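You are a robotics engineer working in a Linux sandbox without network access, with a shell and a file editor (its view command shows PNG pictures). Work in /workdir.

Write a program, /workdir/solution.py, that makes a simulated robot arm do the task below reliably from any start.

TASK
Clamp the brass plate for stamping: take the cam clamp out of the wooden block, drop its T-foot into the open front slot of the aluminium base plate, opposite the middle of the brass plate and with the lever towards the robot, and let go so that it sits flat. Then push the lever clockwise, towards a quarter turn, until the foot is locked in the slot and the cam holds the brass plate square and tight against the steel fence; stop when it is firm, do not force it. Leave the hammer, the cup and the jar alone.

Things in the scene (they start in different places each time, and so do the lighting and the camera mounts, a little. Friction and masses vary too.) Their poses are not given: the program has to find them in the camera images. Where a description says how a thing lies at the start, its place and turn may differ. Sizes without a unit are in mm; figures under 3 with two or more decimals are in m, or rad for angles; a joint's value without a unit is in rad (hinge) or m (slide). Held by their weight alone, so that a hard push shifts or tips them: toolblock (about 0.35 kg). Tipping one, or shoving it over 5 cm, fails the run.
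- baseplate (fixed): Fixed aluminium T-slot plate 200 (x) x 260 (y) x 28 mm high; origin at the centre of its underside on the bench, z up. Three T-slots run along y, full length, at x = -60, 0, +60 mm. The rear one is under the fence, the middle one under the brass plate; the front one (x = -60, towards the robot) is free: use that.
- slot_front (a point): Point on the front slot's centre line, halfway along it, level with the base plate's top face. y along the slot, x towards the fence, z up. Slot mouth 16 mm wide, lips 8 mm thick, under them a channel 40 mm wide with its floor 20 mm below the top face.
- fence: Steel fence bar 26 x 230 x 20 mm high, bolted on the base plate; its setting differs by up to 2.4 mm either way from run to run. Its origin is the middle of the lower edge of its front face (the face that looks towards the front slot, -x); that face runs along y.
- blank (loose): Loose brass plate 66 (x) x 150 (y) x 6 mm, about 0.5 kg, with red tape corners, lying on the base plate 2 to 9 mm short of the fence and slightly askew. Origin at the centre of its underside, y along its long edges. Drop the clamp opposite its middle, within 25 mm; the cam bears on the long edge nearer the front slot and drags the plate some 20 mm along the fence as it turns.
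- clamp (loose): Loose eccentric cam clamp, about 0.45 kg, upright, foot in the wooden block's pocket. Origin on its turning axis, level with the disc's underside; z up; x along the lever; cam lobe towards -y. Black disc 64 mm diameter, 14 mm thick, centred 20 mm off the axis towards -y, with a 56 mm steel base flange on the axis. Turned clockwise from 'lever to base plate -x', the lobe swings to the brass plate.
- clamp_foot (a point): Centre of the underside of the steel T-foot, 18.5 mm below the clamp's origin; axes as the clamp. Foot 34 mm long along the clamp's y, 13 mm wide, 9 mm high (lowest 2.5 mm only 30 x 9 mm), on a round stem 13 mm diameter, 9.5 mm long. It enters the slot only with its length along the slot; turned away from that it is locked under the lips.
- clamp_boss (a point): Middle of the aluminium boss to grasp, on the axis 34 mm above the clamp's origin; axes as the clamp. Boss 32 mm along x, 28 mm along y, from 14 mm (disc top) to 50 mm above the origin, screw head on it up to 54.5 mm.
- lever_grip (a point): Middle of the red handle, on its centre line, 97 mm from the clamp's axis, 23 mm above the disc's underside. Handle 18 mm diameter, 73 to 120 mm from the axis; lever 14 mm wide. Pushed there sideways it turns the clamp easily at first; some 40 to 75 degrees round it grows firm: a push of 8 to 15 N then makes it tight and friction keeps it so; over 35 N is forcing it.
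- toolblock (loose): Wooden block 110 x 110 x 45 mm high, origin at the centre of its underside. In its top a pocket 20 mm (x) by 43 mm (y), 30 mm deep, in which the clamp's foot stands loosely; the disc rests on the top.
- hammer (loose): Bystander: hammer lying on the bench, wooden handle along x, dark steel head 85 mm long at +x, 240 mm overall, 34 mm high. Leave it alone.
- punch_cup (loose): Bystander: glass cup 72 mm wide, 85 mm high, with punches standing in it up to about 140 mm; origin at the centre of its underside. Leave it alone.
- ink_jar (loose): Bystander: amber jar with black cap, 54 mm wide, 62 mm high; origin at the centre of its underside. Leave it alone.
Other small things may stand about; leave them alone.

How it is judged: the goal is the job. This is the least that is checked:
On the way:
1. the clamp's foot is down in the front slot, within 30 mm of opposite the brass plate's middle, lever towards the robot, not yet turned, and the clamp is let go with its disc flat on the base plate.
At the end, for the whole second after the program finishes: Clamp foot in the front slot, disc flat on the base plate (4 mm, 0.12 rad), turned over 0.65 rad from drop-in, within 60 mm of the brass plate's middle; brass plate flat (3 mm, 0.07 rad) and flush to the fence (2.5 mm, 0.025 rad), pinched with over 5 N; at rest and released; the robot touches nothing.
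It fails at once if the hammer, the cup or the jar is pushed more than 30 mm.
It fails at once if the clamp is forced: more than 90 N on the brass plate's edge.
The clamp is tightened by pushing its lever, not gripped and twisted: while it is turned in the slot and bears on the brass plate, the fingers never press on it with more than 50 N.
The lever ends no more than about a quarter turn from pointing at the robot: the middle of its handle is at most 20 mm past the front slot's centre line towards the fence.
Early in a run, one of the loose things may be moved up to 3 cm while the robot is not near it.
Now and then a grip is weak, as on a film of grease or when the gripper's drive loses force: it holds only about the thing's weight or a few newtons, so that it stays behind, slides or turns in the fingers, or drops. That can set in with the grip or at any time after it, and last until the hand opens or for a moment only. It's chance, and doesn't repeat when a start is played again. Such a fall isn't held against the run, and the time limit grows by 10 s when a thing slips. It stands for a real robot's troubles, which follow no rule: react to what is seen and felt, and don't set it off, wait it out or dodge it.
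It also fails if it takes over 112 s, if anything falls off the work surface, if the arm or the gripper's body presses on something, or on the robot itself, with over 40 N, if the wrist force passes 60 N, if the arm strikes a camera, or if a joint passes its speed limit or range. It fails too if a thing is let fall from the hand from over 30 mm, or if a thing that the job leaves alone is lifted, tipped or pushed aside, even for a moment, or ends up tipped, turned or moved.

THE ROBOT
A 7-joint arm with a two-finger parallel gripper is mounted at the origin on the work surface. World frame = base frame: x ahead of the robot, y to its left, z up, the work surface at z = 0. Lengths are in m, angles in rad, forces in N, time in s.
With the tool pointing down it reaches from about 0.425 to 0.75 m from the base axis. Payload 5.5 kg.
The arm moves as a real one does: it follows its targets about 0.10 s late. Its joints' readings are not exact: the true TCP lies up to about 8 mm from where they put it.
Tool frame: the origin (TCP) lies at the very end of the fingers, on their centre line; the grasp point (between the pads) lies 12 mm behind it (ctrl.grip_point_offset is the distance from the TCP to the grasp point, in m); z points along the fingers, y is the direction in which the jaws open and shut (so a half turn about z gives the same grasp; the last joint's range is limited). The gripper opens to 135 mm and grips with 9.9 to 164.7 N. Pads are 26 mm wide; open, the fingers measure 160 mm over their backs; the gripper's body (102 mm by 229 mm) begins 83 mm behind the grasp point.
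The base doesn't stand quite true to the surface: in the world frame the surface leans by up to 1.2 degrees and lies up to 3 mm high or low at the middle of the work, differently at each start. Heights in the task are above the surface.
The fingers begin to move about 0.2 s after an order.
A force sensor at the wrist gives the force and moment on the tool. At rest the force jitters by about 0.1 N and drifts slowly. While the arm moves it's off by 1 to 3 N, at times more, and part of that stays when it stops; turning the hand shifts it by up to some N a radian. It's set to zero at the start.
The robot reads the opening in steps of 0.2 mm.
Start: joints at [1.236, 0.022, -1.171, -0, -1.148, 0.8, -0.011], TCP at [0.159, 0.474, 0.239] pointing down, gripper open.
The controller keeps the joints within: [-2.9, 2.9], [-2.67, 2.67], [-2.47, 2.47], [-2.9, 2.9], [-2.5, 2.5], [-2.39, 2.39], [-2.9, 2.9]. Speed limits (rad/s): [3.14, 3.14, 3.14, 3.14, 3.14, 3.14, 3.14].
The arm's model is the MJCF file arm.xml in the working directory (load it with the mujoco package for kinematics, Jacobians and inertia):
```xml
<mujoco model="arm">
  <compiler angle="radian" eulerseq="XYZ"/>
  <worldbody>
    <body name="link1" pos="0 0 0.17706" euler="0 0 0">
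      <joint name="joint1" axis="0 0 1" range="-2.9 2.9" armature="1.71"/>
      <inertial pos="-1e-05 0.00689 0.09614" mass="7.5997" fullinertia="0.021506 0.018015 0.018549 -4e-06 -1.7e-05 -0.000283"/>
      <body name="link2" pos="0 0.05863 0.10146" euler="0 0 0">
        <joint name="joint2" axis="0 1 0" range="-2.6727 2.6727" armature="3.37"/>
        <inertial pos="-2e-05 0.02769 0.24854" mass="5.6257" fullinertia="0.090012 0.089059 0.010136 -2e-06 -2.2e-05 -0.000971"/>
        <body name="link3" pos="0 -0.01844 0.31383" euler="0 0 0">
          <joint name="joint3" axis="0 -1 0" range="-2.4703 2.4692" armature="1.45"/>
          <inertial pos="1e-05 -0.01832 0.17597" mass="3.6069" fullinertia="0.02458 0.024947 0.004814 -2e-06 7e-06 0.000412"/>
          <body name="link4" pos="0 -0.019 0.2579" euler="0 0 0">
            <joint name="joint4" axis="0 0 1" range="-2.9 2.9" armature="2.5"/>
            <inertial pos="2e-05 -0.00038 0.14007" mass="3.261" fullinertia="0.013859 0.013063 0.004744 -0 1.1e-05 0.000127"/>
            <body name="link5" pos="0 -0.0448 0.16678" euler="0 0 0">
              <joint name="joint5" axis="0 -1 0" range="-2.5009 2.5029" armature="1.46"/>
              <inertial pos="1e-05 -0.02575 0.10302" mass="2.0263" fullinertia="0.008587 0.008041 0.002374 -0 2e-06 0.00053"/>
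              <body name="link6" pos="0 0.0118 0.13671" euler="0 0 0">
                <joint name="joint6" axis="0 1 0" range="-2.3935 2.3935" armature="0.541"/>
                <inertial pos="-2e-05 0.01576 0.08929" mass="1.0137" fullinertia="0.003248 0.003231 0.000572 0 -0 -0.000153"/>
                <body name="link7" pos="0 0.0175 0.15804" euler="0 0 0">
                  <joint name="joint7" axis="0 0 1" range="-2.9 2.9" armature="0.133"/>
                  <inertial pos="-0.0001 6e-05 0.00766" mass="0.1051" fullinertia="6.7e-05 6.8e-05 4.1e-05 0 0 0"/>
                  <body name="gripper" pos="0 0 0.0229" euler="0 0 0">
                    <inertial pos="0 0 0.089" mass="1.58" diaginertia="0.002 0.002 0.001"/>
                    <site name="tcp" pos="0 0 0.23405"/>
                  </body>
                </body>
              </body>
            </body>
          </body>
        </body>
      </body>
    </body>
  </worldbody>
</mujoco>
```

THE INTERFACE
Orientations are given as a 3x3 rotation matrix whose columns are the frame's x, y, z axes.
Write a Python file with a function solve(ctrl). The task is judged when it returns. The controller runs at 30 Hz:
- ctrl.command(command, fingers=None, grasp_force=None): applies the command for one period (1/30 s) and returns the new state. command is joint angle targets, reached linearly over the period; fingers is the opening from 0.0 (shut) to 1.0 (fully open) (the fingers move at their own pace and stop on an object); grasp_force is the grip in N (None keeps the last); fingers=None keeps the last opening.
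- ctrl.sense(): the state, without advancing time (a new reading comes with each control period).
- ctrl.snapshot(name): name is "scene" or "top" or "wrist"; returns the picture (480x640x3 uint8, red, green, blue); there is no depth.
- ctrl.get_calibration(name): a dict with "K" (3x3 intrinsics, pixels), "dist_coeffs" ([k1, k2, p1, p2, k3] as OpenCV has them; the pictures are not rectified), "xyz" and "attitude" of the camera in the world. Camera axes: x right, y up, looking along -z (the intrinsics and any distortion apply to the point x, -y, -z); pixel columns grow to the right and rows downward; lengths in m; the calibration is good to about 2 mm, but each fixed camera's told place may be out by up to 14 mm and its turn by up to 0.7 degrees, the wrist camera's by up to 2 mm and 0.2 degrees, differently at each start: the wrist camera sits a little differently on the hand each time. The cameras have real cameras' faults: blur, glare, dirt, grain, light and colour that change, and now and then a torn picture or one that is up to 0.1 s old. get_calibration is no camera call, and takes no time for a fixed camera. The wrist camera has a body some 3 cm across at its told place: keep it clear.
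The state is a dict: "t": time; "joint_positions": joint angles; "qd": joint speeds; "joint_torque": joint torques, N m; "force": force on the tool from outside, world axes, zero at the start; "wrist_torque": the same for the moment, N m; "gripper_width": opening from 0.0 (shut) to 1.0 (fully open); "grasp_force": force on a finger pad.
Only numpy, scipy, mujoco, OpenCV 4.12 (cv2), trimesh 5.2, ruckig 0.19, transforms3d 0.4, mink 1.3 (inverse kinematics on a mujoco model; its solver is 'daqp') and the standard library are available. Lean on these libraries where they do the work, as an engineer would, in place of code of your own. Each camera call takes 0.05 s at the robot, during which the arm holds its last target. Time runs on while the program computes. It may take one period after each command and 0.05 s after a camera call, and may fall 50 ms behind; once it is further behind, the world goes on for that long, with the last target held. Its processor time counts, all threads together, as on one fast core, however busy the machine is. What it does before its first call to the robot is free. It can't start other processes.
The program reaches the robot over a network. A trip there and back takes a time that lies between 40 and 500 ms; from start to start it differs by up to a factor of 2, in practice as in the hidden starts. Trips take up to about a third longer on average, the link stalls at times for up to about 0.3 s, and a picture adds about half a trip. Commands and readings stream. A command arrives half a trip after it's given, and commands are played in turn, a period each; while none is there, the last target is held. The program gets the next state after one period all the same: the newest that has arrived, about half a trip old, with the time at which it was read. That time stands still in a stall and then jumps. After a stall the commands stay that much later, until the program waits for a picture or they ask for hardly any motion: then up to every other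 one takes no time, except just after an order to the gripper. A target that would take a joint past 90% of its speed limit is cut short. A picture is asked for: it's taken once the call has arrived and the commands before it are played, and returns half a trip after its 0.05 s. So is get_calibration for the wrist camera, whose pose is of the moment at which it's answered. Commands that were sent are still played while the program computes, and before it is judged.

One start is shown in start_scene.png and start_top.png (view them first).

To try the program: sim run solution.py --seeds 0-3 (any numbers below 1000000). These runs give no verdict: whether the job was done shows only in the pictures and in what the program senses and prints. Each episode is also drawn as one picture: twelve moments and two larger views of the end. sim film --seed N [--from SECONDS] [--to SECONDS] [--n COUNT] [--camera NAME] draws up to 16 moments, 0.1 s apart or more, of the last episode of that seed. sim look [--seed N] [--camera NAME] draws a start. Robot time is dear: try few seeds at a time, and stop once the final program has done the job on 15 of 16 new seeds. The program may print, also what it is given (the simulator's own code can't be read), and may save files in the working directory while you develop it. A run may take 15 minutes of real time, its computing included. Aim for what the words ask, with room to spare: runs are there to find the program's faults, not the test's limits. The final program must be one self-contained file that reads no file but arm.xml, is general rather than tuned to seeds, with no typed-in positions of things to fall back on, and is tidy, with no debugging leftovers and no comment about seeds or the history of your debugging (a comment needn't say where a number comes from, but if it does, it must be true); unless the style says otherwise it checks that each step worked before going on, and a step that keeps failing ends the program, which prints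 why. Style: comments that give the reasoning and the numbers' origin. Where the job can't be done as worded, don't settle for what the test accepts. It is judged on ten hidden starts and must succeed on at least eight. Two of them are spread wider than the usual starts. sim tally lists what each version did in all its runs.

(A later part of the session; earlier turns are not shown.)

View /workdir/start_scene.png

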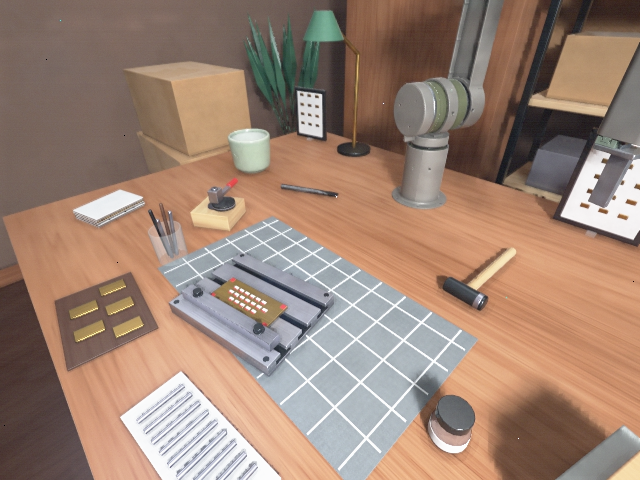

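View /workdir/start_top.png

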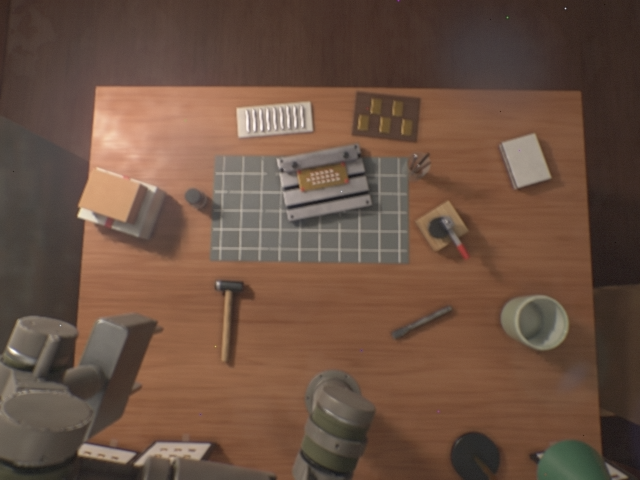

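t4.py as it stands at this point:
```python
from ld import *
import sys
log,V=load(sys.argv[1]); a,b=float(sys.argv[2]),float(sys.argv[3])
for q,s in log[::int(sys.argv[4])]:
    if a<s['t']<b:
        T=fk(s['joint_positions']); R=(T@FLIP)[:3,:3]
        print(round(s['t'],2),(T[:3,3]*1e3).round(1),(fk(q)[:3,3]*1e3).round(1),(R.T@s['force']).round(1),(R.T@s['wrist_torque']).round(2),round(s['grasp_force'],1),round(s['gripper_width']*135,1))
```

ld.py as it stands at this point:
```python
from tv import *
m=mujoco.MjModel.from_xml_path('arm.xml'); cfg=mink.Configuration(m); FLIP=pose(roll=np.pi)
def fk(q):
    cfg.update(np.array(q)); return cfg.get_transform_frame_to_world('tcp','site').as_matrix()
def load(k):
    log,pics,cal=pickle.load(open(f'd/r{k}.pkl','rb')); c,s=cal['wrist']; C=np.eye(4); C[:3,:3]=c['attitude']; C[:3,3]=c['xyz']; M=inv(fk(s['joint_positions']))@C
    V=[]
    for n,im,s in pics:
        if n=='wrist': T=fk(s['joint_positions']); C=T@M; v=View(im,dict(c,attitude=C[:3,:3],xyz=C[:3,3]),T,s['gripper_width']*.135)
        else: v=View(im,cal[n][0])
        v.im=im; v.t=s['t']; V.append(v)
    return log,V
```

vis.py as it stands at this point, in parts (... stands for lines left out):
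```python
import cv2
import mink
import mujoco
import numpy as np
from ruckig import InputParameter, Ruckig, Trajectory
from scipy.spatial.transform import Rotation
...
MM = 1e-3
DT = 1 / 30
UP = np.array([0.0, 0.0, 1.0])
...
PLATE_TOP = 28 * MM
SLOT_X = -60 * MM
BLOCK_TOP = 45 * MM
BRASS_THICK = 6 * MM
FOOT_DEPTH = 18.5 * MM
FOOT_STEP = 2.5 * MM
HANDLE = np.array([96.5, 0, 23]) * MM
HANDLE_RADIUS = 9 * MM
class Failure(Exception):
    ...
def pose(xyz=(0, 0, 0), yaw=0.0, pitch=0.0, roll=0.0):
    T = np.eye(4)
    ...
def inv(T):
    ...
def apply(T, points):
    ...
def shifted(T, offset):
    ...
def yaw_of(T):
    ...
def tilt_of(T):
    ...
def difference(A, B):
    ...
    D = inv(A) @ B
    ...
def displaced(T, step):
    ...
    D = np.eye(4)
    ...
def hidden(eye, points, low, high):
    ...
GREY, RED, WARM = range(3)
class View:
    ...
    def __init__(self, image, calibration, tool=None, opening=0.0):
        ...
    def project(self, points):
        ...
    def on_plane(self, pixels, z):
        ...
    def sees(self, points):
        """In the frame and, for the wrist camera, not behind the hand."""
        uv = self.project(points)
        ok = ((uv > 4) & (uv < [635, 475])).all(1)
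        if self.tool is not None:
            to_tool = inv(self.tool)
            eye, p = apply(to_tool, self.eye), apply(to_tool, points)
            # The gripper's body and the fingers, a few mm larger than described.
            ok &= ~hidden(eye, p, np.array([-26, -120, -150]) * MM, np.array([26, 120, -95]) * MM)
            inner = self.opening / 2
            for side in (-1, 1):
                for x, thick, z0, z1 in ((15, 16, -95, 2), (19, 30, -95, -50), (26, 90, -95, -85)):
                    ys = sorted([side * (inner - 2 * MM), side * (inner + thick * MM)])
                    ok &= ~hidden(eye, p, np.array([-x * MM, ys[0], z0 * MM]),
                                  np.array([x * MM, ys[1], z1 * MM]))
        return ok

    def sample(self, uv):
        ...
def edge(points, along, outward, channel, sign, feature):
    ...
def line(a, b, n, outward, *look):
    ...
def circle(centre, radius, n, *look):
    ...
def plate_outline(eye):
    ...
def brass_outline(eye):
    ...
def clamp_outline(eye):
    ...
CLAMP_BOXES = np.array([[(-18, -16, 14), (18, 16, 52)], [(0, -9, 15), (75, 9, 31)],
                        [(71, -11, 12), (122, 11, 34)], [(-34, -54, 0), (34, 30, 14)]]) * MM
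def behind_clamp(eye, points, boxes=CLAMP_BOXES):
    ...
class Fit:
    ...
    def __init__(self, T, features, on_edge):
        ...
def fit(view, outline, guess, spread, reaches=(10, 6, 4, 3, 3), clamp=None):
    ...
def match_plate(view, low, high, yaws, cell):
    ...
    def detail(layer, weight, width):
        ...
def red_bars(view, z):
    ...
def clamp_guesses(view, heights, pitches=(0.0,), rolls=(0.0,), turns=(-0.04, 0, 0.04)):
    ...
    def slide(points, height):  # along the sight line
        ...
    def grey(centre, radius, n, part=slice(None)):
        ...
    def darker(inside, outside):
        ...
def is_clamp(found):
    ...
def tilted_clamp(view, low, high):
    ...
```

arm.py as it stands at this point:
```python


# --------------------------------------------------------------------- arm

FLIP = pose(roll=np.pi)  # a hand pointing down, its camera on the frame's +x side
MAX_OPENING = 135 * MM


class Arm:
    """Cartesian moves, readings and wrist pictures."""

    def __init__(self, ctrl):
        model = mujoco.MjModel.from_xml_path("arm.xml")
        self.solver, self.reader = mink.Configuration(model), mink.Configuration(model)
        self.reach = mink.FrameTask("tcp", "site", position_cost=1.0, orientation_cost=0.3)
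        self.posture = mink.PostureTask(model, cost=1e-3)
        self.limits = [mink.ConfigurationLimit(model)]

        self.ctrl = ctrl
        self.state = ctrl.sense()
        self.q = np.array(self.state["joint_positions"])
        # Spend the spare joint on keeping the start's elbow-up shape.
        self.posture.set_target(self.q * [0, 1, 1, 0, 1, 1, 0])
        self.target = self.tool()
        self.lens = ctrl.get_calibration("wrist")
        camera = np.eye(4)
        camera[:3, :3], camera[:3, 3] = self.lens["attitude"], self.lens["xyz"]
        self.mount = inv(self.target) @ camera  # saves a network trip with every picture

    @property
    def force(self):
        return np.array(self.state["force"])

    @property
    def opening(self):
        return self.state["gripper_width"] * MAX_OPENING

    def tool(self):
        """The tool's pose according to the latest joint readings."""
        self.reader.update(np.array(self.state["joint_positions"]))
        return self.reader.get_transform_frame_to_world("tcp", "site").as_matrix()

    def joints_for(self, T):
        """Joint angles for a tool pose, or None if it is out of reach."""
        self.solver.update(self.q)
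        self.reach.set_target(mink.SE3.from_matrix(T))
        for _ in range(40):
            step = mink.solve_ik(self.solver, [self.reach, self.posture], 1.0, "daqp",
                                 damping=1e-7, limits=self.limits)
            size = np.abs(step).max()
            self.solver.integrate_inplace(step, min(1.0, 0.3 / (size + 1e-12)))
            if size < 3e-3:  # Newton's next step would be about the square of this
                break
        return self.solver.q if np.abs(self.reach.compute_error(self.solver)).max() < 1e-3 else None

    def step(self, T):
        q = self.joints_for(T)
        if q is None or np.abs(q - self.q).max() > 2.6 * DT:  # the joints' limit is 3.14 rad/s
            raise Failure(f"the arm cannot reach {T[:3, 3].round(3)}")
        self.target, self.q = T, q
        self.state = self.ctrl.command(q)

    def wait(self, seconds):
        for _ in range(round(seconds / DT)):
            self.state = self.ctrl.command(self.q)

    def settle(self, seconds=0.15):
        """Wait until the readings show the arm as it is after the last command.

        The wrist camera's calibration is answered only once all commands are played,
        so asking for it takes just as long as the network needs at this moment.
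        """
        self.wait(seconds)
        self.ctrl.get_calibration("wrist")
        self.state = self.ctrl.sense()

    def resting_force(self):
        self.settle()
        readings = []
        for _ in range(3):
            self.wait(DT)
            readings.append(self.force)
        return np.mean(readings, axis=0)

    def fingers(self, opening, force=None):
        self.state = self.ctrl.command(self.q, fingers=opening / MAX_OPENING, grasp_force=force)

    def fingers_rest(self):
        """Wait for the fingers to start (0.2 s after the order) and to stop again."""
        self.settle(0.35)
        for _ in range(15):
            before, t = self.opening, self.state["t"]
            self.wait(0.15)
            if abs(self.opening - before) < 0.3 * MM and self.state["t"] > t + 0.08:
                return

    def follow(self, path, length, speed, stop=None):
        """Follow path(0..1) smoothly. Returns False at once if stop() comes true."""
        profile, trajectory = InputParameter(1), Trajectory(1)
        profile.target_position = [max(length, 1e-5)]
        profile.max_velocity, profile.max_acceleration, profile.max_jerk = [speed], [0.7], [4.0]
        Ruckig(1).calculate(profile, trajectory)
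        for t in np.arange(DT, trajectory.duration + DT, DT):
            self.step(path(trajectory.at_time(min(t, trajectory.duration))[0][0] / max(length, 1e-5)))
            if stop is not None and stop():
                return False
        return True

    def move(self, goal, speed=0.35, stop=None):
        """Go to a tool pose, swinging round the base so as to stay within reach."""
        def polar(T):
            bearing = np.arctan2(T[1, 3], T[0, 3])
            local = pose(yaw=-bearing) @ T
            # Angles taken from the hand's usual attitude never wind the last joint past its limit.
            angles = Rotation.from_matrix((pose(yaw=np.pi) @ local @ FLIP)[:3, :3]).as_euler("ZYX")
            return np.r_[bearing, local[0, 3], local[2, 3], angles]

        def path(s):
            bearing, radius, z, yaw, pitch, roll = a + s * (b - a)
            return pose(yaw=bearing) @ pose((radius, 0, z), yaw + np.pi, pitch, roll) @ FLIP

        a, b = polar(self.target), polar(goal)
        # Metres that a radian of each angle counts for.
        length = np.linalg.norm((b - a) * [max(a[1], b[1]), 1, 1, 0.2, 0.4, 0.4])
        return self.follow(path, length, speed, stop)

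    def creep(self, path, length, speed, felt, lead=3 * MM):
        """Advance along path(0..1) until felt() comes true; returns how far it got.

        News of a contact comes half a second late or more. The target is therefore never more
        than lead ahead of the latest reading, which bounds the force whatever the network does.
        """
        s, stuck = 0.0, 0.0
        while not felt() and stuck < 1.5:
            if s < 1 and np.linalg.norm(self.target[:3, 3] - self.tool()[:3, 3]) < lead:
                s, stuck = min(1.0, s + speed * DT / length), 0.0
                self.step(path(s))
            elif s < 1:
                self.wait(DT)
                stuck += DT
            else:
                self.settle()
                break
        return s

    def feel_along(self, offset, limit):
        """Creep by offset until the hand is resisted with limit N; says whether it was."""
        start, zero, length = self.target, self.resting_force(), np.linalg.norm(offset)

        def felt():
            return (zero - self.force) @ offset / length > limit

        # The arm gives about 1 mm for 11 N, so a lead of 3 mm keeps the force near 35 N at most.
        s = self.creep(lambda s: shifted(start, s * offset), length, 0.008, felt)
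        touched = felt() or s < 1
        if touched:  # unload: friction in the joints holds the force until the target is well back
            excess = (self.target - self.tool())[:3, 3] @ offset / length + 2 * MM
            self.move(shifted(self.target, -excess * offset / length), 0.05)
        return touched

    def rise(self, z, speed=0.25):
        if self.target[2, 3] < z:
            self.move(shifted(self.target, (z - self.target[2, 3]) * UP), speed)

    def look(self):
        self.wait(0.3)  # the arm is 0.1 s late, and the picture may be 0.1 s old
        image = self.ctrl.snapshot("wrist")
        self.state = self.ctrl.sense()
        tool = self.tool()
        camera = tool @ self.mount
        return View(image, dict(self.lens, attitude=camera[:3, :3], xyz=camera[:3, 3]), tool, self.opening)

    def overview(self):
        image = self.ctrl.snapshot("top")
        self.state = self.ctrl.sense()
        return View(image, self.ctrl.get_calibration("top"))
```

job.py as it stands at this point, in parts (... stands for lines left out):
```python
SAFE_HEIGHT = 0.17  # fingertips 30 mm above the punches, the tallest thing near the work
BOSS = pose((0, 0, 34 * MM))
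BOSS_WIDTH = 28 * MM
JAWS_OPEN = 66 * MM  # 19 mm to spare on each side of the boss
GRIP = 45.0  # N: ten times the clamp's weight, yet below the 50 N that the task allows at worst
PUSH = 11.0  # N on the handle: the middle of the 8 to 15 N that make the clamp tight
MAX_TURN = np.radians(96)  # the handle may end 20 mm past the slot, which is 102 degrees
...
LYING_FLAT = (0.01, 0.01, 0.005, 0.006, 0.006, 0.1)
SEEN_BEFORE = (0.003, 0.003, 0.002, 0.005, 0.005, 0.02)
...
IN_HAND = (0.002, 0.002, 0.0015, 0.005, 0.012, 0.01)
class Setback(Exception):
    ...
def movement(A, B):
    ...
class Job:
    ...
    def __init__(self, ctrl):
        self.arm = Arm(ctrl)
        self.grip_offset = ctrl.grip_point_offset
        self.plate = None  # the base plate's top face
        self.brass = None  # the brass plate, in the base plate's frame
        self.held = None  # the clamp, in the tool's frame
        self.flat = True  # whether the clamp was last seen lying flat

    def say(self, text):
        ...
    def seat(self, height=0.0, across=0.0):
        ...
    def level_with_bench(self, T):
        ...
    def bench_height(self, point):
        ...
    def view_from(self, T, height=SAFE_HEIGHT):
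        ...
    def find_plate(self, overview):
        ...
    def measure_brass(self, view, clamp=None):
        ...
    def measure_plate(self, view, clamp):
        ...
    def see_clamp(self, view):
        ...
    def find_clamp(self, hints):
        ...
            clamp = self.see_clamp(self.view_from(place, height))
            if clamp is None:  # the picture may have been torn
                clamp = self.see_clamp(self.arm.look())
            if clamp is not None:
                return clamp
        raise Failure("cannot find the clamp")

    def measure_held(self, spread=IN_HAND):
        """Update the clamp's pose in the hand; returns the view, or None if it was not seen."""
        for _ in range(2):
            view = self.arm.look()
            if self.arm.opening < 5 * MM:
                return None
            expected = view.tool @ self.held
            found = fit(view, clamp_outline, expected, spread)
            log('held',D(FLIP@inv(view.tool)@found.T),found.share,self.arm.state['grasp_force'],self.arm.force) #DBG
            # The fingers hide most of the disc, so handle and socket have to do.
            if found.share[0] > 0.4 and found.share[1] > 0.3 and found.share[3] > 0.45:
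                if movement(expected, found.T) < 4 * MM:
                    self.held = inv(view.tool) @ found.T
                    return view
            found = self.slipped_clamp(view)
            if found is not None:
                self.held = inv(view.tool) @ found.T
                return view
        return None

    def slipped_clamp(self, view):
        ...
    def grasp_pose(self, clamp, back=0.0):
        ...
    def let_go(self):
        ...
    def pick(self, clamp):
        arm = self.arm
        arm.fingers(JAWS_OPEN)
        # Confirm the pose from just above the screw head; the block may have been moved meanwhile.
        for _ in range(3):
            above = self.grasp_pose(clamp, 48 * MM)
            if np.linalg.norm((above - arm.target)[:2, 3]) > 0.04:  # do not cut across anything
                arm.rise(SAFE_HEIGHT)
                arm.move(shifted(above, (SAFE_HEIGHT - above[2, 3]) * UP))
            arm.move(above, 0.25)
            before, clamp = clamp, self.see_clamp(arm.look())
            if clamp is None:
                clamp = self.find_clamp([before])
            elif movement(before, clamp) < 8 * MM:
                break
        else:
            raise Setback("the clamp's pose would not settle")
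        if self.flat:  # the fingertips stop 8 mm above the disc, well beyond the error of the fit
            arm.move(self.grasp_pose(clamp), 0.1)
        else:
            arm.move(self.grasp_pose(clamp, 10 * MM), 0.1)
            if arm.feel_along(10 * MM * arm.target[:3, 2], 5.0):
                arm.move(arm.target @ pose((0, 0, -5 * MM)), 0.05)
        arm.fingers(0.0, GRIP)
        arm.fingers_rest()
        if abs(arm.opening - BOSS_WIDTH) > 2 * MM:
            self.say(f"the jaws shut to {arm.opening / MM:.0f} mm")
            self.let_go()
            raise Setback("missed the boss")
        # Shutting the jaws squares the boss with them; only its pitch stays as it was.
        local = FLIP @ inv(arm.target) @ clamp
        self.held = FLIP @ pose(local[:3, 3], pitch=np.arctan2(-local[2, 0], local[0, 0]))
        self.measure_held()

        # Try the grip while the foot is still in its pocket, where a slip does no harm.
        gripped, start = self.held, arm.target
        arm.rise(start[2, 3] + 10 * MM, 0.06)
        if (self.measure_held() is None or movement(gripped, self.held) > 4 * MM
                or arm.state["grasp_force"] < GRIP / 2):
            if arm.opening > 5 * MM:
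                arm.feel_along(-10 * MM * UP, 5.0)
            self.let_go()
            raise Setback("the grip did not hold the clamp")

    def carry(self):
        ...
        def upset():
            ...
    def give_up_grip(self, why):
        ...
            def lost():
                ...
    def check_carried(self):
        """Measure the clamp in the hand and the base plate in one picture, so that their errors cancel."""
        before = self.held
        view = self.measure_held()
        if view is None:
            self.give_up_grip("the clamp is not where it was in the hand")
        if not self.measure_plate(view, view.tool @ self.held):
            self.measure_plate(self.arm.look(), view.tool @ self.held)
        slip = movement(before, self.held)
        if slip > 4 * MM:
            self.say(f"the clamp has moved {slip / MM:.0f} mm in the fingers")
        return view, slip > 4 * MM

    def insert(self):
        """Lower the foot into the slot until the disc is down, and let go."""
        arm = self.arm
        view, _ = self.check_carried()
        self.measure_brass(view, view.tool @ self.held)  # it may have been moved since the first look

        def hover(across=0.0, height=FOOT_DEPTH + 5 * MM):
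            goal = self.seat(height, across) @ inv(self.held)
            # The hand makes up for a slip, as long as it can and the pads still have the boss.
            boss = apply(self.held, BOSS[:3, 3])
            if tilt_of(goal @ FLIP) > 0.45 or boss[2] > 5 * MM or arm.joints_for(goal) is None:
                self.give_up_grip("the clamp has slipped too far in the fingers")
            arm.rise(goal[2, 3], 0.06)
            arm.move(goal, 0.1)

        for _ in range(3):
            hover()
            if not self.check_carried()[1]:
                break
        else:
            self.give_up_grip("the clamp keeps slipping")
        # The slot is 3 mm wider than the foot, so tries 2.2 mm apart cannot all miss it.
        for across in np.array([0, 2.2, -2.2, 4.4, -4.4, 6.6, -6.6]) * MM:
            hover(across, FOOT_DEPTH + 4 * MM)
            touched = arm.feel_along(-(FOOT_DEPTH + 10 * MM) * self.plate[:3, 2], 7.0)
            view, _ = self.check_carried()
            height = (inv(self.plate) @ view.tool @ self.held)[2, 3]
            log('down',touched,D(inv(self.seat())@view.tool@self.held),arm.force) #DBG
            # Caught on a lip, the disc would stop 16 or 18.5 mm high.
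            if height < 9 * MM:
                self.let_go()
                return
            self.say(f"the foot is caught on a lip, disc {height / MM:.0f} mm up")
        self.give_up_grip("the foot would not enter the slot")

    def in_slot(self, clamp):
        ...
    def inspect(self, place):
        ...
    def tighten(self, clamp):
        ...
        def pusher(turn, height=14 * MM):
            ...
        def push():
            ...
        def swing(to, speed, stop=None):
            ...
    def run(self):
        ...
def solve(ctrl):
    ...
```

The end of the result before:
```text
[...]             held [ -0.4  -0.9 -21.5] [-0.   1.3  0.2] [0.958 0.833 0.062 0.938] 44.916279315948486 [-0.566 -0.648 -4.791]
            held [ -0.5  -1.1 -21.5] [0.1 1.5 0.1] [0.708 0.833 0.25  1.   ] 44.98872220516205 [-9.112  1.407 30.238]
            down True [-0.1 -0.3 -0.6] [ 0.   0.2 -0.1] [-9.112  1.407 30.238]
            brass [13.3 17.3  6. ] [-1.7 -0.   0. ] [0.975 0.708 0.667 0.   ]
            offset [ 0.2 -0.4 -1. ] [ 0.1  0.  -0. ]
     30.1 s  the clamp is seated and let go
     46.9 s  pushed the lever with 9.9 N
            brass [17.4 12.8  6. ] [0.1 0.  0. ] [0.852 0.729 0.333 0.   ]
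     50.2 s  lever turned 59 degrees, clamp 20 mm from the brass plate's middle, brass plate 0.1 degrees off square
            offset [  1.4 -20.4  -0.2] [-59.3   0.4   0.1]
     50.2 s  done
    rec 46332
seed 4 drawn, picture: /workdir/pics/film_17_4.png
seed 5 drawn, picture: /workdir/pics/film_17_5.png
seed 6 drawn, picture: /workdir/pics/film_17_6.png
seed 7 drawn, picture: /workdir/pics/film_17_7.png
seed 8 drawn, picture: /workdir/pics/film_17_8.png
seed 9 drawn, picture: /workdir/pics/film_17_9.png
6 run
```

```bash
cd /workdir; python t4.py 46332 24 27.5 2; cat > t6.py <<'E'
from ld import *
L=[]
for k in (44111,33026,37381,97773,80216,46332):
    log,V=load(k); v=V[6]; im=v.im.copy()
    uu,vv=np.meshgrid(np.arange(640),np.arange(480)); P=v.on_plane(np.c_[uu.ravel(),vv.ravel()],.036); C=v.tool@FLIP@pose((0,0,-.0225))
    ok=v.sees(P)&~behind_clamp(apply(inv(C),v.eye),apply(inv(C),P)); im[~ok.reshape(480,640),2]=255
    L.append(cv2.resize(im[180:380,130:530],None,fx=2,fy=2))
mont(L,'m.png',2)
E
python t6.py
```

View /workdir/m.png

```text
24.07 [569.4 127.9  53.3] [569.4 128.   50.4] [ 0.6  1.2 -5. ] [ 0.07  0.12 -0.04] 44.9 27.8
24.14 [569.4 127.9  52.8] [569.4 128.   49.9] [ 0.9  0.9 -5.1] [ 0.05  0.12 -0.01] 44.9 27.8
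24.18 [569.4 127.9  52.5] [569.4 128.   49.4] [ 0.7  0.8 -5.3] [ 0.06  0.13 -0.01] 44.9 27.8
24.27 [569.4 127.9  51.8] [569.4 128.   49.1] [ 0.4  0.6 -4.9] [ 0.05  0.12 -0.03] 44.9 27.8
24.35 [569.4 127.9  51.2] [569.4 128.   48.6] [ 0.4  0.9 -5.1] [ 0.07  0.1  -0.01] 44.9 27.8
24.42 [569.4 127.9  50.8] [569.4 128.   48. ] [ 0.4  0.7 -4.9] [ 0.06  0.12 -0.01] 44.9 27.8
24.48 [569.4 127.9  50.6] [569.4 128.   47.5] [ 2.2 -0.1  2.5] [-0.05 -0.28 -0.03] 44.9 27.8
24.54 [569.4 127.9  50.6] [569.4 128.   47.7] [ 3.7 -0.8  8. ] [-0.13 -0.58 -0.03] 44.9 27.8
24.62 [569.3 127.9  50.5] [569.4 128.   48.9] [ 4.8 -1.2 12.1] [-0.21 -0.82 -0.03] 45.0 27.8
24.66 [569.3 127.9  50.5] [569.4 128.   50.9] [ 5.5 -1.6 15.5] [-0.26 -1.02 -0.04] 45.0 27.8
24.74 [569.3 127.9  50.5] [569.4 127.9  52.3] [ 7.3 -2.4 22.5] [-0.38 -1.41 -0.04] 45.0 27.8
24.82 [569.3 127.9  50.4] [569.4 127.9  52.6] [ 9.  -3.2 28.8] [-0.48 -1.77 -0.04] 45.0 27.8
24.88 [569.3 127.9  50.4] [569.4 127.9  52.6] [ 9.5 -3.2 30. ] [-0.49 -1.89 -0.03] 45.0 27.8
24.93 [569.3 127.9  50.4] [569.4 127.9  52.6] [ 9.5 -3.1 30. ] [-0.48 -1.88 -0.03] 45.0 27.8
25.01 [569.3 127.9  50.4] [569.4 127.9  52.6] [ 9.5 -3.1 30.1] [-0.48 -1.89 -0.04] 45.0 27.8
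25.04 [569.3 127.9  50.4] [569.4 127.9  52.6] [ 9.5 -3.1 30. ] [-0.49 -1.89 -0.04] 45.0 27.8
25.13 [569.3 127.9  50.4] [569.4 127.9  52.6] [ 9.5 -3.2 30.1] [-0.49 -1.9  -0.03] 45.0 27.8
25.7 [569.3 127.9  50.4] [569.4 127.9  52.6] [ 9.5 -3.1 30.2] [-0.5  -1.9  -0.05] 45.0 27.8
25.76 [569.3 127.9  50.4] [569.4 127.9  52.6] [ 9.5 -3.2 30.2] [-0.5  -1.9  -0.03] 45.0 27.8
25.81 [569.3 127.9  50.4] [569.4 127.9  52.6] [ 9.5 -3.2 30.1] [-0.49 -1.9  -0.03] 45.0 27.8
25.9 [569.3 127.9  50.4] [569.4 127.9  52.6] [ 9.4 -3.1 30.1] [-0.51 -1.88 -0.02] 45.0 27.8
25.97 [569.3 127.9  50.4] [569.4 127.9  52.6] [ 9.5 -3.1 30.1] [-0.51 -1.9  -0.03] 45.0 27.8
26.34 [569.3 127.9  50.2] [569.4 127.9  52.6] [0.3 0.6 0.2] [ 0.01  0.07 -0.01] 0.0 63.0
26.41 [569.3 127.8  50.2] [569.4 127.9  52.6] [ 0.8  0.5 -0.7] [ 0.02  0.02 -0.02] 0.0 65.3
26.47 [569.3 127.9  50.2] [569.4 127.9  52.6] [ 0.7  0.4 -0.4] [ 0.02  0.01 -0.01] 0.0 65.8
26.54 [569.3 127.8  50.2] [569.4 127.9  52.6] [ 0.5  0.5 -0.1] [ 0.01  0.06 -0.01] 0.0 66.0
26.59 [569.3 127.9  50.2] [569.4 127.9  52.6] [ 0.7  0.6 -0.9] [ 0.03  0.02 -0.01] 0.0 66.0
26.66 [569.9 128.   50.8] [569.4 127.9  52.6] [ 0.6  0.4 -0.2] [ 0.02  0.04 -0.01] 0.0 66.0
26.74 [570.5 128.1  51.3] [569.4 127.9  52.6] [ 0.8  0.5 -0.5] [ 0.    0.05 -0.01] 0.0 66.0
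26.81 [570.8 128.1  51.6] [569.4 127.9  53.3] [ 0.8  0.8 -0.2] [ 0.04  0.02 -0.02] 0.0 66.0
26.86 [570.9 128.2  51.7] [569.5 127.9  55.7] [ 0.7  0.2 -0.3] [ 0.02  0.04 -0.01] 0.0 66.0
26.93 [571.1 128.2  51.9] [569.6 127.9  60.8] [ 0.7  0.3 -0.1] [ 0.    0.04 -0.01] 0.0 66.0
27.01 [570.6 128.1  51.9] [569.8 127.8  67.9] [ 0.9  0.5 -0.1] [ 0.03  0.03 -0.01] 0.0 66.0
27.07 [570.5 128.1  51.9] [570.  127.7  75.8] [1.  0.5 0. ] [ 0.02  0.04 -0.01] 0.0 66.0
27.14 [569.9 128.   52.1] [570.2 127.6  83.8] [ 1.   0.5 -0.4] [ 0.03  0.   -0.02] 0.0 66.0
27.21 [569.5 127.9  52.9] [570.3 127.5  91.4] [ 0.8  0.5 -0.9] [ 0.01  0.07 -0.02] 0.0 66.0
27.27 [569.  127.8  55. ] [570.5 127.5  97.6] [ 0.9  0.7 -0.8] [ 0.02  0.05 -0.03] 0.0 66.0
27.34 [568.6 127.7  59.3] [570.6 127.5 101.1] [ 0.8  0.6 -2.1] [ 0.02  0.03 -0.02] 0.0 66.0
27.38 [568.6 127.7  62.7] [570.6 127.4 102.4] [ 0.4  0.8 -0.8] [ 0.02  0.02 -0.03] 0.0 66.0
27.46 [569.3 127.9  72.9] [570.6 127.4 102.6] [ 0.3  1.  -0.5] [0.04 0.05 0.  ] 0.0 66.0
```

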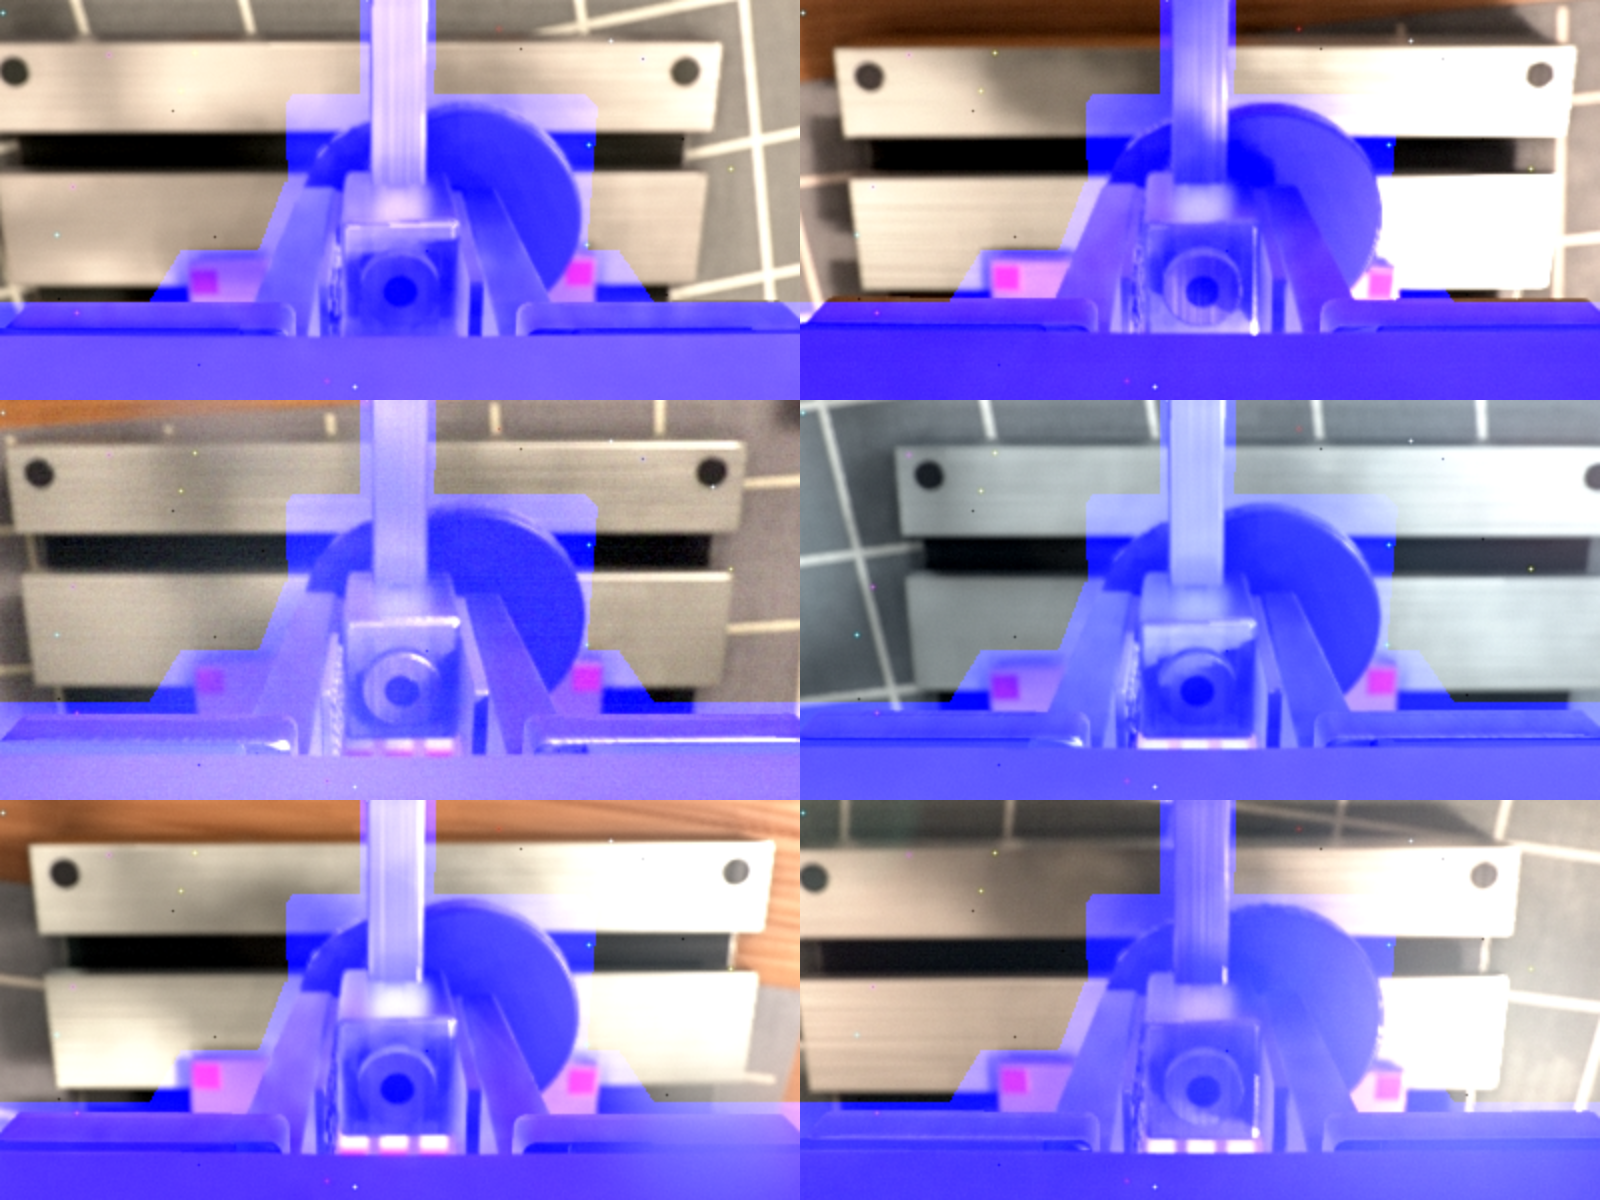

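```bash
cd /workdir; python - <<'E'
s=open('vis.py').read()
s=s.replace("((15, 16, -95, 2), (19, 30, -95, -50), (26, 90, -95, -85))","((15, 17, -95, 2), (26, 90, -95, -85))")
s=s.replace("# The gripper's body and the fingers, a few mm larger than described.","# Body, fingers and their carriages as they show in pictures, with some 2 mm to spare.")
open('vis.py','w').write(s)
s=open('arm.py').read()
s=s.replace("""        if touched:  # unload: friction in the joints holds the force until the target is well back
            excess = (self.target - self.tool())[:3, 3] @ offset / length + 2 * MM""","""        if touched:  # take the lead back, so that the servos do not go on pressing
            excess = (self.target - self.tool())[:3, 3] @ offset / length""")
open('arm.py','w').write(s)
s=open('job.py').read()
s=s.replace("""        self.flat = True  #""","""        self.gripped = None  # the same as of the grasp or the last slip, so that fits do not drift
        self.flat = True  #""")
s=s.replace("def measure_held(self, spread=IN_HAND):","def measure_held(self):").replace("expected, spread)","expected, IN_HAND)").replace("expected = view.tool @ self.held","expected = view.tool @ self.gripped")
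s=s.replace("""            if found is not None:
                self.held = inv""","""            if found is not None:
                self.held = self.gripped = inv""")
s=s.replace("        self.held = FLIP @ pose(local","        self.held = self.gripped = FLIP @ pose(local")
s=s.replace("gripped, start = self.held, arm.target\n        arm.rise(start[2, 3] + 10 * MM, 0.06)","before = self.held\n        arm.rise(arm.target[2, 3] + 10 * MM, 0.06)").replace("movement(gripped, self.held)","movement(before, self.held)")
s=s.replace("""            hover(across, FOOT_DEPTH + 4 * MM)
            touched = arm.feel_along(-(FOOT_DEPTH + 10 * MM)""","""            # After turning back, the joints need a few mm of travel to stop sticking.
            clearance = (9 if across else 4) * MM
            hover(across, FOOT_DEPTH + clearance)
            touched = arm.feel_along(-(FOOT_DEPTH + clearance + 6 * MM)""")
open('job.py','w').write(s)
E
cat > hook.py <<'E'
def HOOK(s,f,g):
    if f==0 and not hasattr(s,'n'): s.n=0
    if hasattr(s,'n'):
        s.n+=1
        if s.n==N0: print('   HOOK'); return W0/135,g
        if s.n==N0+DUR: return 0.,g
    return f,g
E
mk(){ (cat vis.py arm.py job.py rec.py hook.py; echo "N0,DUR,W0=$2,$3,$4") > $1; }
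mk devA.py 115 12 34; mk devB.py 95 12 34
sim run devA.py --seeds 10-11 > o.txt;  sim run devB.py --seeds 12-13 >> o.txt; grep -v -E '^ +(plate|push)' o.txt | sed 's/array//g' | cut -c1-210
```

```text
seed 10: ran (84.13 s, 2.27 s of it while the program computed)
  peaks (forces smoothed over 0.04 s; joint_speed as a share of its limit): {'wrist_N': 36.71, 'joint_speed': 0.46}
  printed:
            brass [11.9  9.2  6. ] [-0.1 -0.   0. ] [0.975 0.729 0.75  0.   ]
            flat ('[ 417.6 -394.4   46.5] [159.1  -0.4  -0.4]', ([1.   , 0.917, 0.778, 1.   ])) tilted None
            flat ('[ 418.  -394.4   45.7] [159.2  -0.3  -0.3]', ([0.958, 0.917, 0.545, 1.   ])) tilted ('[ 418.1 -395.    46.8] [159.    0.7   0.4]', ([0.917, 1.   , 0.7  , 1.   ]))
            held [  0.2   1.1 -22.2] [0.  0.4 0. ] [0.917 0.833 0.474 1.   ] 45.001380443573 [-1.64  -1.979  0.412]
            held [ -0.    1.1 -24.5] [ 0.   1.4 -0.1] [0.958 0.917 0.474 0.938] 45.000325441360474 [ 0.145  0.651 -3.928]
            slipped ('[ -0.9   1.3 -22.4] [-0.1  3.5  0.1]', ([1.   , 1.   , 0.684, 1.   ]))
       HOOK
     20.0 s  the grip did not hold the clamp
            flat ('[ 418.1 -396.3   44.2] [159.   -0.4  -0.4]', ([1.   , 0.917, 0.852, 1.   ])) tilted None
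            offset [ 15.8 503.9  18.4] [-10.9   0.2   0. ]
            flat ('[ 418.2 -395.5   45.7] [159.1  -0.3  -0.3]', ([0.917, 0.917, 0.55 , 1.   ])) tilted ('[ 418.4 -396.2   46.8] [158.9   0.7   0.4]', ([0.958, 0.917, 0.7  , 1.   ]))
            held [  0.6   1.1 -22.2] [0.  0.4 0.1] [0.875 0.833 0.474 0.938] 12.483513504266739 [-1.186 -1.796 -0.861]
            held [  0.5   1.4 -28.2] [-0.   1.3  0.2] [0.958 0.75  0.737 0.812] 12.482209950685501 [ 0.422  0.593 -1.379]
            slipped ('[  0.1   1.3 -28.8] [0.  1.6 0.2]', ([0.958, 1.   , 0.737, 1.   ]))
     34.7 s  the grip did not hold the clamp
            flat ('[ 417.8 -397.5   45.1] [158.9  -0.4  -0.4]', ([0.958, 1.   , 0.704, 1.   ])) tilted None
            offset [ 15.9 505.   19.2] [-11.1   0.2   0.1]
            flat ('[ 418.6 -396.    45.6] [158.9  -0.3  -0.4]', ([0.958, 0.833, 0.45 , 0.875])) tilted ('[ 418.7 -396.4   46.6] [158.8   0.6   0.1]', ([0.958, 1.   , 0.65 , 1.   ]))
            held [  0.6   1.1 -22.2] [0.1 0.5 0. ] [0.917 0.75  0.579 1.   ] 44.99978721141815 [-2.312 -1.599  1.388]
            held [  0.5   1.1 -22.2] [0.  0.6 0. ] [1.    0.833 0.474 1.   ] 44.979461431503296 [ 0.188 -0.054 -4.086]
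            held [  0.5   1.2 -22.2] [-0.   0.5  0.1] [1.    1.    0.474 0.938] 44.98128354549408 [-0.047 -0.086 -4.055]
            brass [10.5  9.8  6. ] [-0.3 -0.   0. ] [1.    0.308 0.    0.   ]
            held [  0.5   1.2 -22.4] [-0.   0.5  0.1] [1.    0.833 0.368 0.875] 44.98090445995331 [ 0.418 -0.169 -4.009]
            held [  0.2   1.2 -22.2] [-0.1  1.  -0. ] [0.958 0.75  0.316 0.938] 45.01888990402222 [-9.018 -5.117 35.494]
            down True [ 0.   0.5 -0.2] [-0.1  0.5 -0. ] [-9.018 -5.117 35.494]
            flat ('[520.6  97.3  32.1] [169.6  -0.3  -0.6]', ([0.958, 0.75 , 0.778, 0.938])) tilted None
            brass [11.4  9.3  6. ] [ 0. -0. -0.] [0.975 0.75  0.333 0.   ]
            offset [0.4 0.1 1.4] [-0.4  0.3  0. ]
     61.6 s  the clamp is seated and let go
     79.1 s  pushed the lever with 11.0 N
            flat ('[522.4 112.2  31.7] [116.4  -0.4  -0.1]', ([1.   , 0.833, 0.786, 0.938])) tilted None
            brass [17.4  4.9  6. ] [ 0.3  0.  -0. ] [0.964 0.708 0.    0.   ]
     82.4 s  lever turned 54 degrees, clamp 20 mm from the brass plate's middle, brass plate 0.3 degrees off square
            offset [  1.6 -19.6   0.9] [-53.6   0.4  -0.1]
     82.4 s  done
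    rec 32615
seed 11: ran (61.85 s, 1.62 s of it while the program computed)
  peaks (forces smoothed over 0.04 s; joint_speed as a share of its limit): {'wrist_N': 39.42, 'joint_speed': 0.42}
  printed:
            brass [ 13.4 -22.2   6. ] [ 1.6 -0.   0. ] [1.    0.708 0.75  0.   ]
            flat ('[ 571.9 -397.2   48.2] [170.5   1.2  -0.4]', ([0.792, 0.917, 0.63 , 1.   ])) tilted None
            flat ('[ 571.8 -396.9   47.7] [170.6   1.2  -0.4]', ([1.   , 0.917, 0.5  , 0.812])) tilted ('[ 571.8 -398.2   48.9] [170.3   1.9   1.2]', ([0.958, 0.917, 0.524, 1.   ]))
            held [  0.5  -0.6 -21.8] [0.2 0.4 0.3] [1.    0.75  0.421 0.875] 44.7994601726532 [-0.571  1.029  5.036]
            held [  0.5  -0.7 -21.9] [0.2 0.4 0.3] [1.    0.917 0.474 0.938] 44.744165539741516 [-0.164  0.106 -4.201]
       HOOK
     15.9 s  laying the clamp down for a new grip
     16.0 s  the clamp slipped or struck something on the way
            flat None tilted ('[ 541.2 -161.7   25.1] [168.4  19.1  21.6]', ([0.708, 1.   , 0.464, 1.   ]))
            offset [-139.8  162.1   -1.4] [ 2.1 18.1 22.3]
            flat None tilted ('[ 539.3 -161.9   25.5] [167.9  19.3  24.2]', ([0.792, 0.917, 0.286, 1.   ]))
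            held [  0.8  -0.5 -22.8] [-0.7 -0.6  0.2] [0.75  1.    0.474 0.75 ] 44.99770224094391 [-1.246 -0.682  0.496]
            held [  2.   -0.8 -24.5] [-0.5  0.2  0.1] [0.875 0.833 0.421 1.   ] 44.997743368148804 [-0.454  0.632 -4.381]
            held [  1.5  -0.5 -24.3] [-0.2  0.6  0.2] [1.    0.833 0.526 1.   ] 45.00002324581146 [-0.397  0.047 -3.86 ]
            brass [ 13.6 -23.7   6. ] [ 0.1  0.  -0. ] [1.    0.583 0.    0.   ]
            held [  1.5  -0.6 -24.4] [-0.2  0.6  0.2] [1.    1.    0.474 1.   ] 45.000155568122864 [-0.423 -0.105 -3.535]
            held [  1.4  -0.6 -24.5] [-0.2  0.8  0.2] [1.    0.833 0.316 1.   ] 45.01520276069641 [-10.868   5.549  38.117]
            down True [-0.1 -0.4  1.6] [-0.   0.2 -0.1] [-10.868   5.549  38.117]
            flat ('[442.   27.9  27.1] [166.7   1.1  -0.6]', ([1.   , 1.   , 0.714, 1.   ])) tilted None
            brass [ 13.3 -22.2   6. ] [ 1.7 -0.   0. ] [1.    0.708 0.75  0.   ]
            offset [0.8 0.8 0.7] [0.1 0.  0.1]
     43.4 s  the clamp is seated and let go
     57.1 s  pushed the lever with 10.7 N
            flat ('[444.3  39.6  26.2] [119.5   0.6  -1.3]', ([0.875, 0.833, 0.724, 1.   ])) tilted None
            brass [ 16.1 -23.6   6. ] [-0. -0. -0.] [0.967 0.708 0.083 0.   ]
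     60.2 s  lever turned 47 degrees, clamp 13 mm from the brass plate's middle, brass plate 0.0 degrees off square
            offset [  1.7 -12.6  -0.4] [-47.1   0.3   0. ]
     60.2 s  done
    rec 26400
seed 10 drawn, picture: /workdir/pics/film_19_10.png
seed 11 drawn, picture: /workdir/pics/film_19_11.png
2 run
seed 12: ran (75.23 s, 2.23 s of it while the program computed)
  peaks (forces smoothed over 0.04 s; joint_speed as a share of its limit): {'wrist_N': 25.25, 'joint_speed': 0.48}
  printed:
            brass [12.2  8.2  6. ] [ 1.4 -0.  -0. ] [0.95  0.646 0.333 0.   ]
            flat ('[ 555.9 -451.7   55.5] [168.7   1.3  -0.2]', ([0.917, 0.917, 0.556, 0.938])) tilted ('[ 555.7 -452.9   56.4] [168.3   1.6   1.4]', ([0.917, 1.   , 0.63 , 1.   ]))
            flat ('[ 555.8 -451.3   55.7] [168.7   1.4  -0.2]', ([0.958, 1.   , 0.545, 1.   ])) tilted ('[ 553.6 -452.1   51.2] [168.4  -2.7   1.1]', ([0.958, 1.   , 0.524, 1.   ]))
            held [  0.7  -0.1 -22.5] [ 0.  -0.1  0.1] [0.958 0.833 0.263 1.   ] 44.88277852535248 [-0.008 -2.66   1.801]
            held [  0.7  -0.  -22.9] [-0.  -0.3  0.2] [0.958 0.917 0.158 1.   ] 44.804436564445496 [-0.274  0.053 -4.845]
       HOOK
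     18.2 s  the clamp slipped or struck something on the way
            flat None tilted ('[ 570.1 -332.8   25.1] [158.1  16.6   0.8]', ([0.875, 1.   , 0.793, 1.   ]))
            offset [-213.9  464.8   -8.6] [-12.5  15.4   1.4]
            flat None tilted ('[ 568.4 -332.9   24.2] [158.1  12.5   1.3]', ([0.875, 0.917, 0.5  , 1.   ]))
            held [ -0.6  -0.1 -22.6] [ 0.1  0.7 -0.1] [0.792 0.5   0.632 1.   ] 44.92471396923065 [-0.987 -1.137  0.28 ]
            held [ -0.6  -0.1 -22.6] [ 0.1  0.7 -0.1] [0.875 0.583 0.737 1.   ] 44.92723524570465 [-0.147  0.23  -4.668]
            held [ -0.8  -0.1 -22.6] [ 0.1  0.9 -0.1] [0.958 0.917 0.263 0.875] 44.92734253406525 [-0.216  0.279 -4.162]
            brass [9.9 6.8 6. ] [ 1.1 -0.  -0. ] [0.857 0.538 0.    0.   ]
            held [ -0.8  -0.2 -22.3] [ 0.1  1.  -0.2] [0.917 0.5   0.316 1.   ] 44.92557942867279 [-0.62   0.798 -4.532]
            held [ -0.8  -0.  -23. ] [ 0.   0.7 -0.1] [0.917 0.583 0.263 1.   ] 44.92781639099121 [-7.258  2.667 24.06 ]
            down True [-0.4 -0.4  7.9] [ 0.  -0.3  0.1] [-7.258  2.667 24.06 ]
            flat ('[432.3 161.4  29.7] [167.4   1.4  -0.7]', ([0.958, 0.917, 0.607, 1.   ])) tilted None
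            brass [11.   7.8  6. ] [ 1.2 -0.  -0. ] [0.75  0.688 0.111 0.   ]
            offset [ 1.  -1.5 -1.8] [-3.4 -0.2  0. ]
     51.4 s  the clamp is seated and let go
     69.7 s  pushed the lever with 12.3 N
            flat ('[435.9 179.3  29.5] [119.9   0.7  -1.5]', ([0.833, 1.   , 0.586, 1.   ])) tilted ('[435.4 178.7  30.7] [119.6   1.2  -0.8]', ([0.875, 0.917, 0.679, 1.   ]))
            brass [16.8  4.8  6. ] [ 0. -0. -0.] [1.    0.667 0.917 0.   ]
     73.2 s  lever turned 51 degrees, clamp 23 mm from the brass plate's middle, brass plate 0.0 degrees off square
            offset [  1.5 -22.8  -2.3] [-50.9   0.1   0.1]
     73.2 s  done
    rec 74136
seed 13: ran (120.09 s, 13.92 s of it while the program computed)
  peaks (forces smoothed over 0.04 s; joint_speed as a share of its limit): {'wrist_N': 5.58, 'joint_speed': 0.7}
  printed:
            brass [13.2  4.7  6. ] [ 1.5 -0.  -0. ] [0.875 0.708 0.583 0.   ]
            flat ('[ 496.3 -265.1   46.4] [154.5  -0.3  -1. ]', ([0.958, 1.   , 0.63 , 1.   ])) tilted None
            flat ('[ 496.3 -265.2   46.1] [154.7  -0.3  -1.1]', ([0.917, 0.75 , 0.5  , 1.   ])) tilted ('[ 495.9 -267.1   47.5] [154.1   0.7   0.9]', ([1.   , 0.917, 0.5  , 1.   ]))
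            held [  0.3  -1.3 -21.9] [0.  0.2 0.1] [1.    0.917 0.316 1.   ] 45.00026822090149 [-0.554 -2.347  1.605]
            held [  0.5  -1.2 -23.9] [-0.1  1.3 -0. ] [0.958 0.917 0.316 1.   ] 44.999685287475586 [ 0.852  0.436 -4.217]
       HOOK
     15.9 s  the clamp slipped or struck something on the way
            flat None tilted None
            flat None tilted ('[ 511.7 -126.6   -7.9] [-171.4   -6.4    6.7]', ([0.667, 0.583, 0.346, 0.625]))
            offset [-91.3 265.9 -34.2] [15.3 -6.7  7.9]
            flat None tilted None
            flat None tilted None
            flat None tilted None
            flat None tilted ('[ 517.2 -187.6  113.2] [-106.1   25.2   22.8]', ([0.5  , 0.833, 0.483, 0.5  ]))
            flat None tilted ('[ 519.4 -177.1   83.4] [-98.5  31.9  28.9]', ([0.417, 0.417, 0.292, 0.5  ]))
            flat None tilted None
            flat None tilted ('[ 516.2 -130.7   -2.9] [-165.5   -3.3   33.2]', ([0.583, 0.5  , 0.9  , 0.562]))
     39.0 s  the clamp's pose would not settle
            flat None tilted ('[ 517.6 -131.3   -1.2] [-165.5   -3.1   33.7]', ([0.625, 0.5  , 0.9  , 0.5  ]))
            offset [-97.7 269.8 -27.3] [21.3 -3.6 34.9]
            flat None tilted None
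            flat None tilted ('[ 511.2 -132.7   23. ] [-172.5   27.7   18.6]', ([0.792, 0.333, 0.273, 1.   ]))
            flat ('[ 506.2 -114.4   26. ] [-173.7    0.5   -1.3]', ([0.5  , 0.417, 0.286, 0.562])) tilted None
            flat None tilted None
            flat None tilted None
            flat None tilted ('[ 507.1 -132.5   38.4] [-170.    34.2   23.7]', ([0.875, 0.25 , 0.261, 0.75 ]))
     58.1 s  the clamp's pose would not settle
            flat None tilted ('[ 518.6 -162.9   86.4] [-102.6   34.7   -0.8]', ([0.75 , 0.417, 0.276, 0.8  ]))
            offset [-102.5  299.1   60.9] [84.4 33.4 -0.6]
            flat None tilted None
            flat None tilted ('[ 525.6 -138.5   28.3] [-162.9   -6.5   39.1]', ([0.667, 0.417, 0.667, 0.5  ]))
            flat None tilted None
            flat None tilted None
            flat None tilted ('[ 502.5 -125.4  -13.1] [-167.6  -22.1    6.2]', ([0.75 , 0.333, 0.292, 0.625]))
            flat None tilted None
            flat None tilted None
            flat None tilted ('[ 527.1 -175.    58.8] [-102.5   36.4    2.8]', ([0.792, 0.333, 0.276, 0.688]))
     82.4 s  the clamp's pose would not settle
            flat None tilted ('[ 507.7 -133.5   31.6] [-171.8   34.3   21. ]', ([0.875, 0.667, 0.304, 0.625]))
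            offset [-88.2 272.4   5.5] [15.9 34.  22.4]
            flat None tilted None
            flat None tilted None
            flat None tilted None
            flat None tilted ('[ 520.7 -174.8   88.5] [-103.3   24.6   16.3]', ([0.542, 0.5  , 0.483, 0.5  ]))
            flat None tilted None
            flat None tilted ('[ 520.2 -131.7   13.9] [-163.8    1.1   39.1]', ([0.875, 0.5  , 0.333, 0.562]))
            flat None tilted None
            flat None tilted None
            flat None tilted ('[ 520.8 -135.5   72.9] [-168.3   21.1   42.3]', ([0.833, 0.333, 0.545, 0.625]))
    110.6 s  the clamp's pose would not settle
            flat None tilted None
            flat None tilted None
            flat None tilted None
            flat None tilted ('[ 522.9 -181.3   48.7] [-105.7   29.    -8.6]', ([0.667, 0.167, 0.276, 0.562]))
            offset [-109.   317.7   23.6] [81.2 27.8 -8.4]
    117.8 s  giving up: could not seat the clamp in the slot
    rec 75879
seed 12 drawn, picture: /workdir/pics/film_21_12.png
seed 13 drawn, picture: /workdir/pics/film_21_13.png
2 run
```

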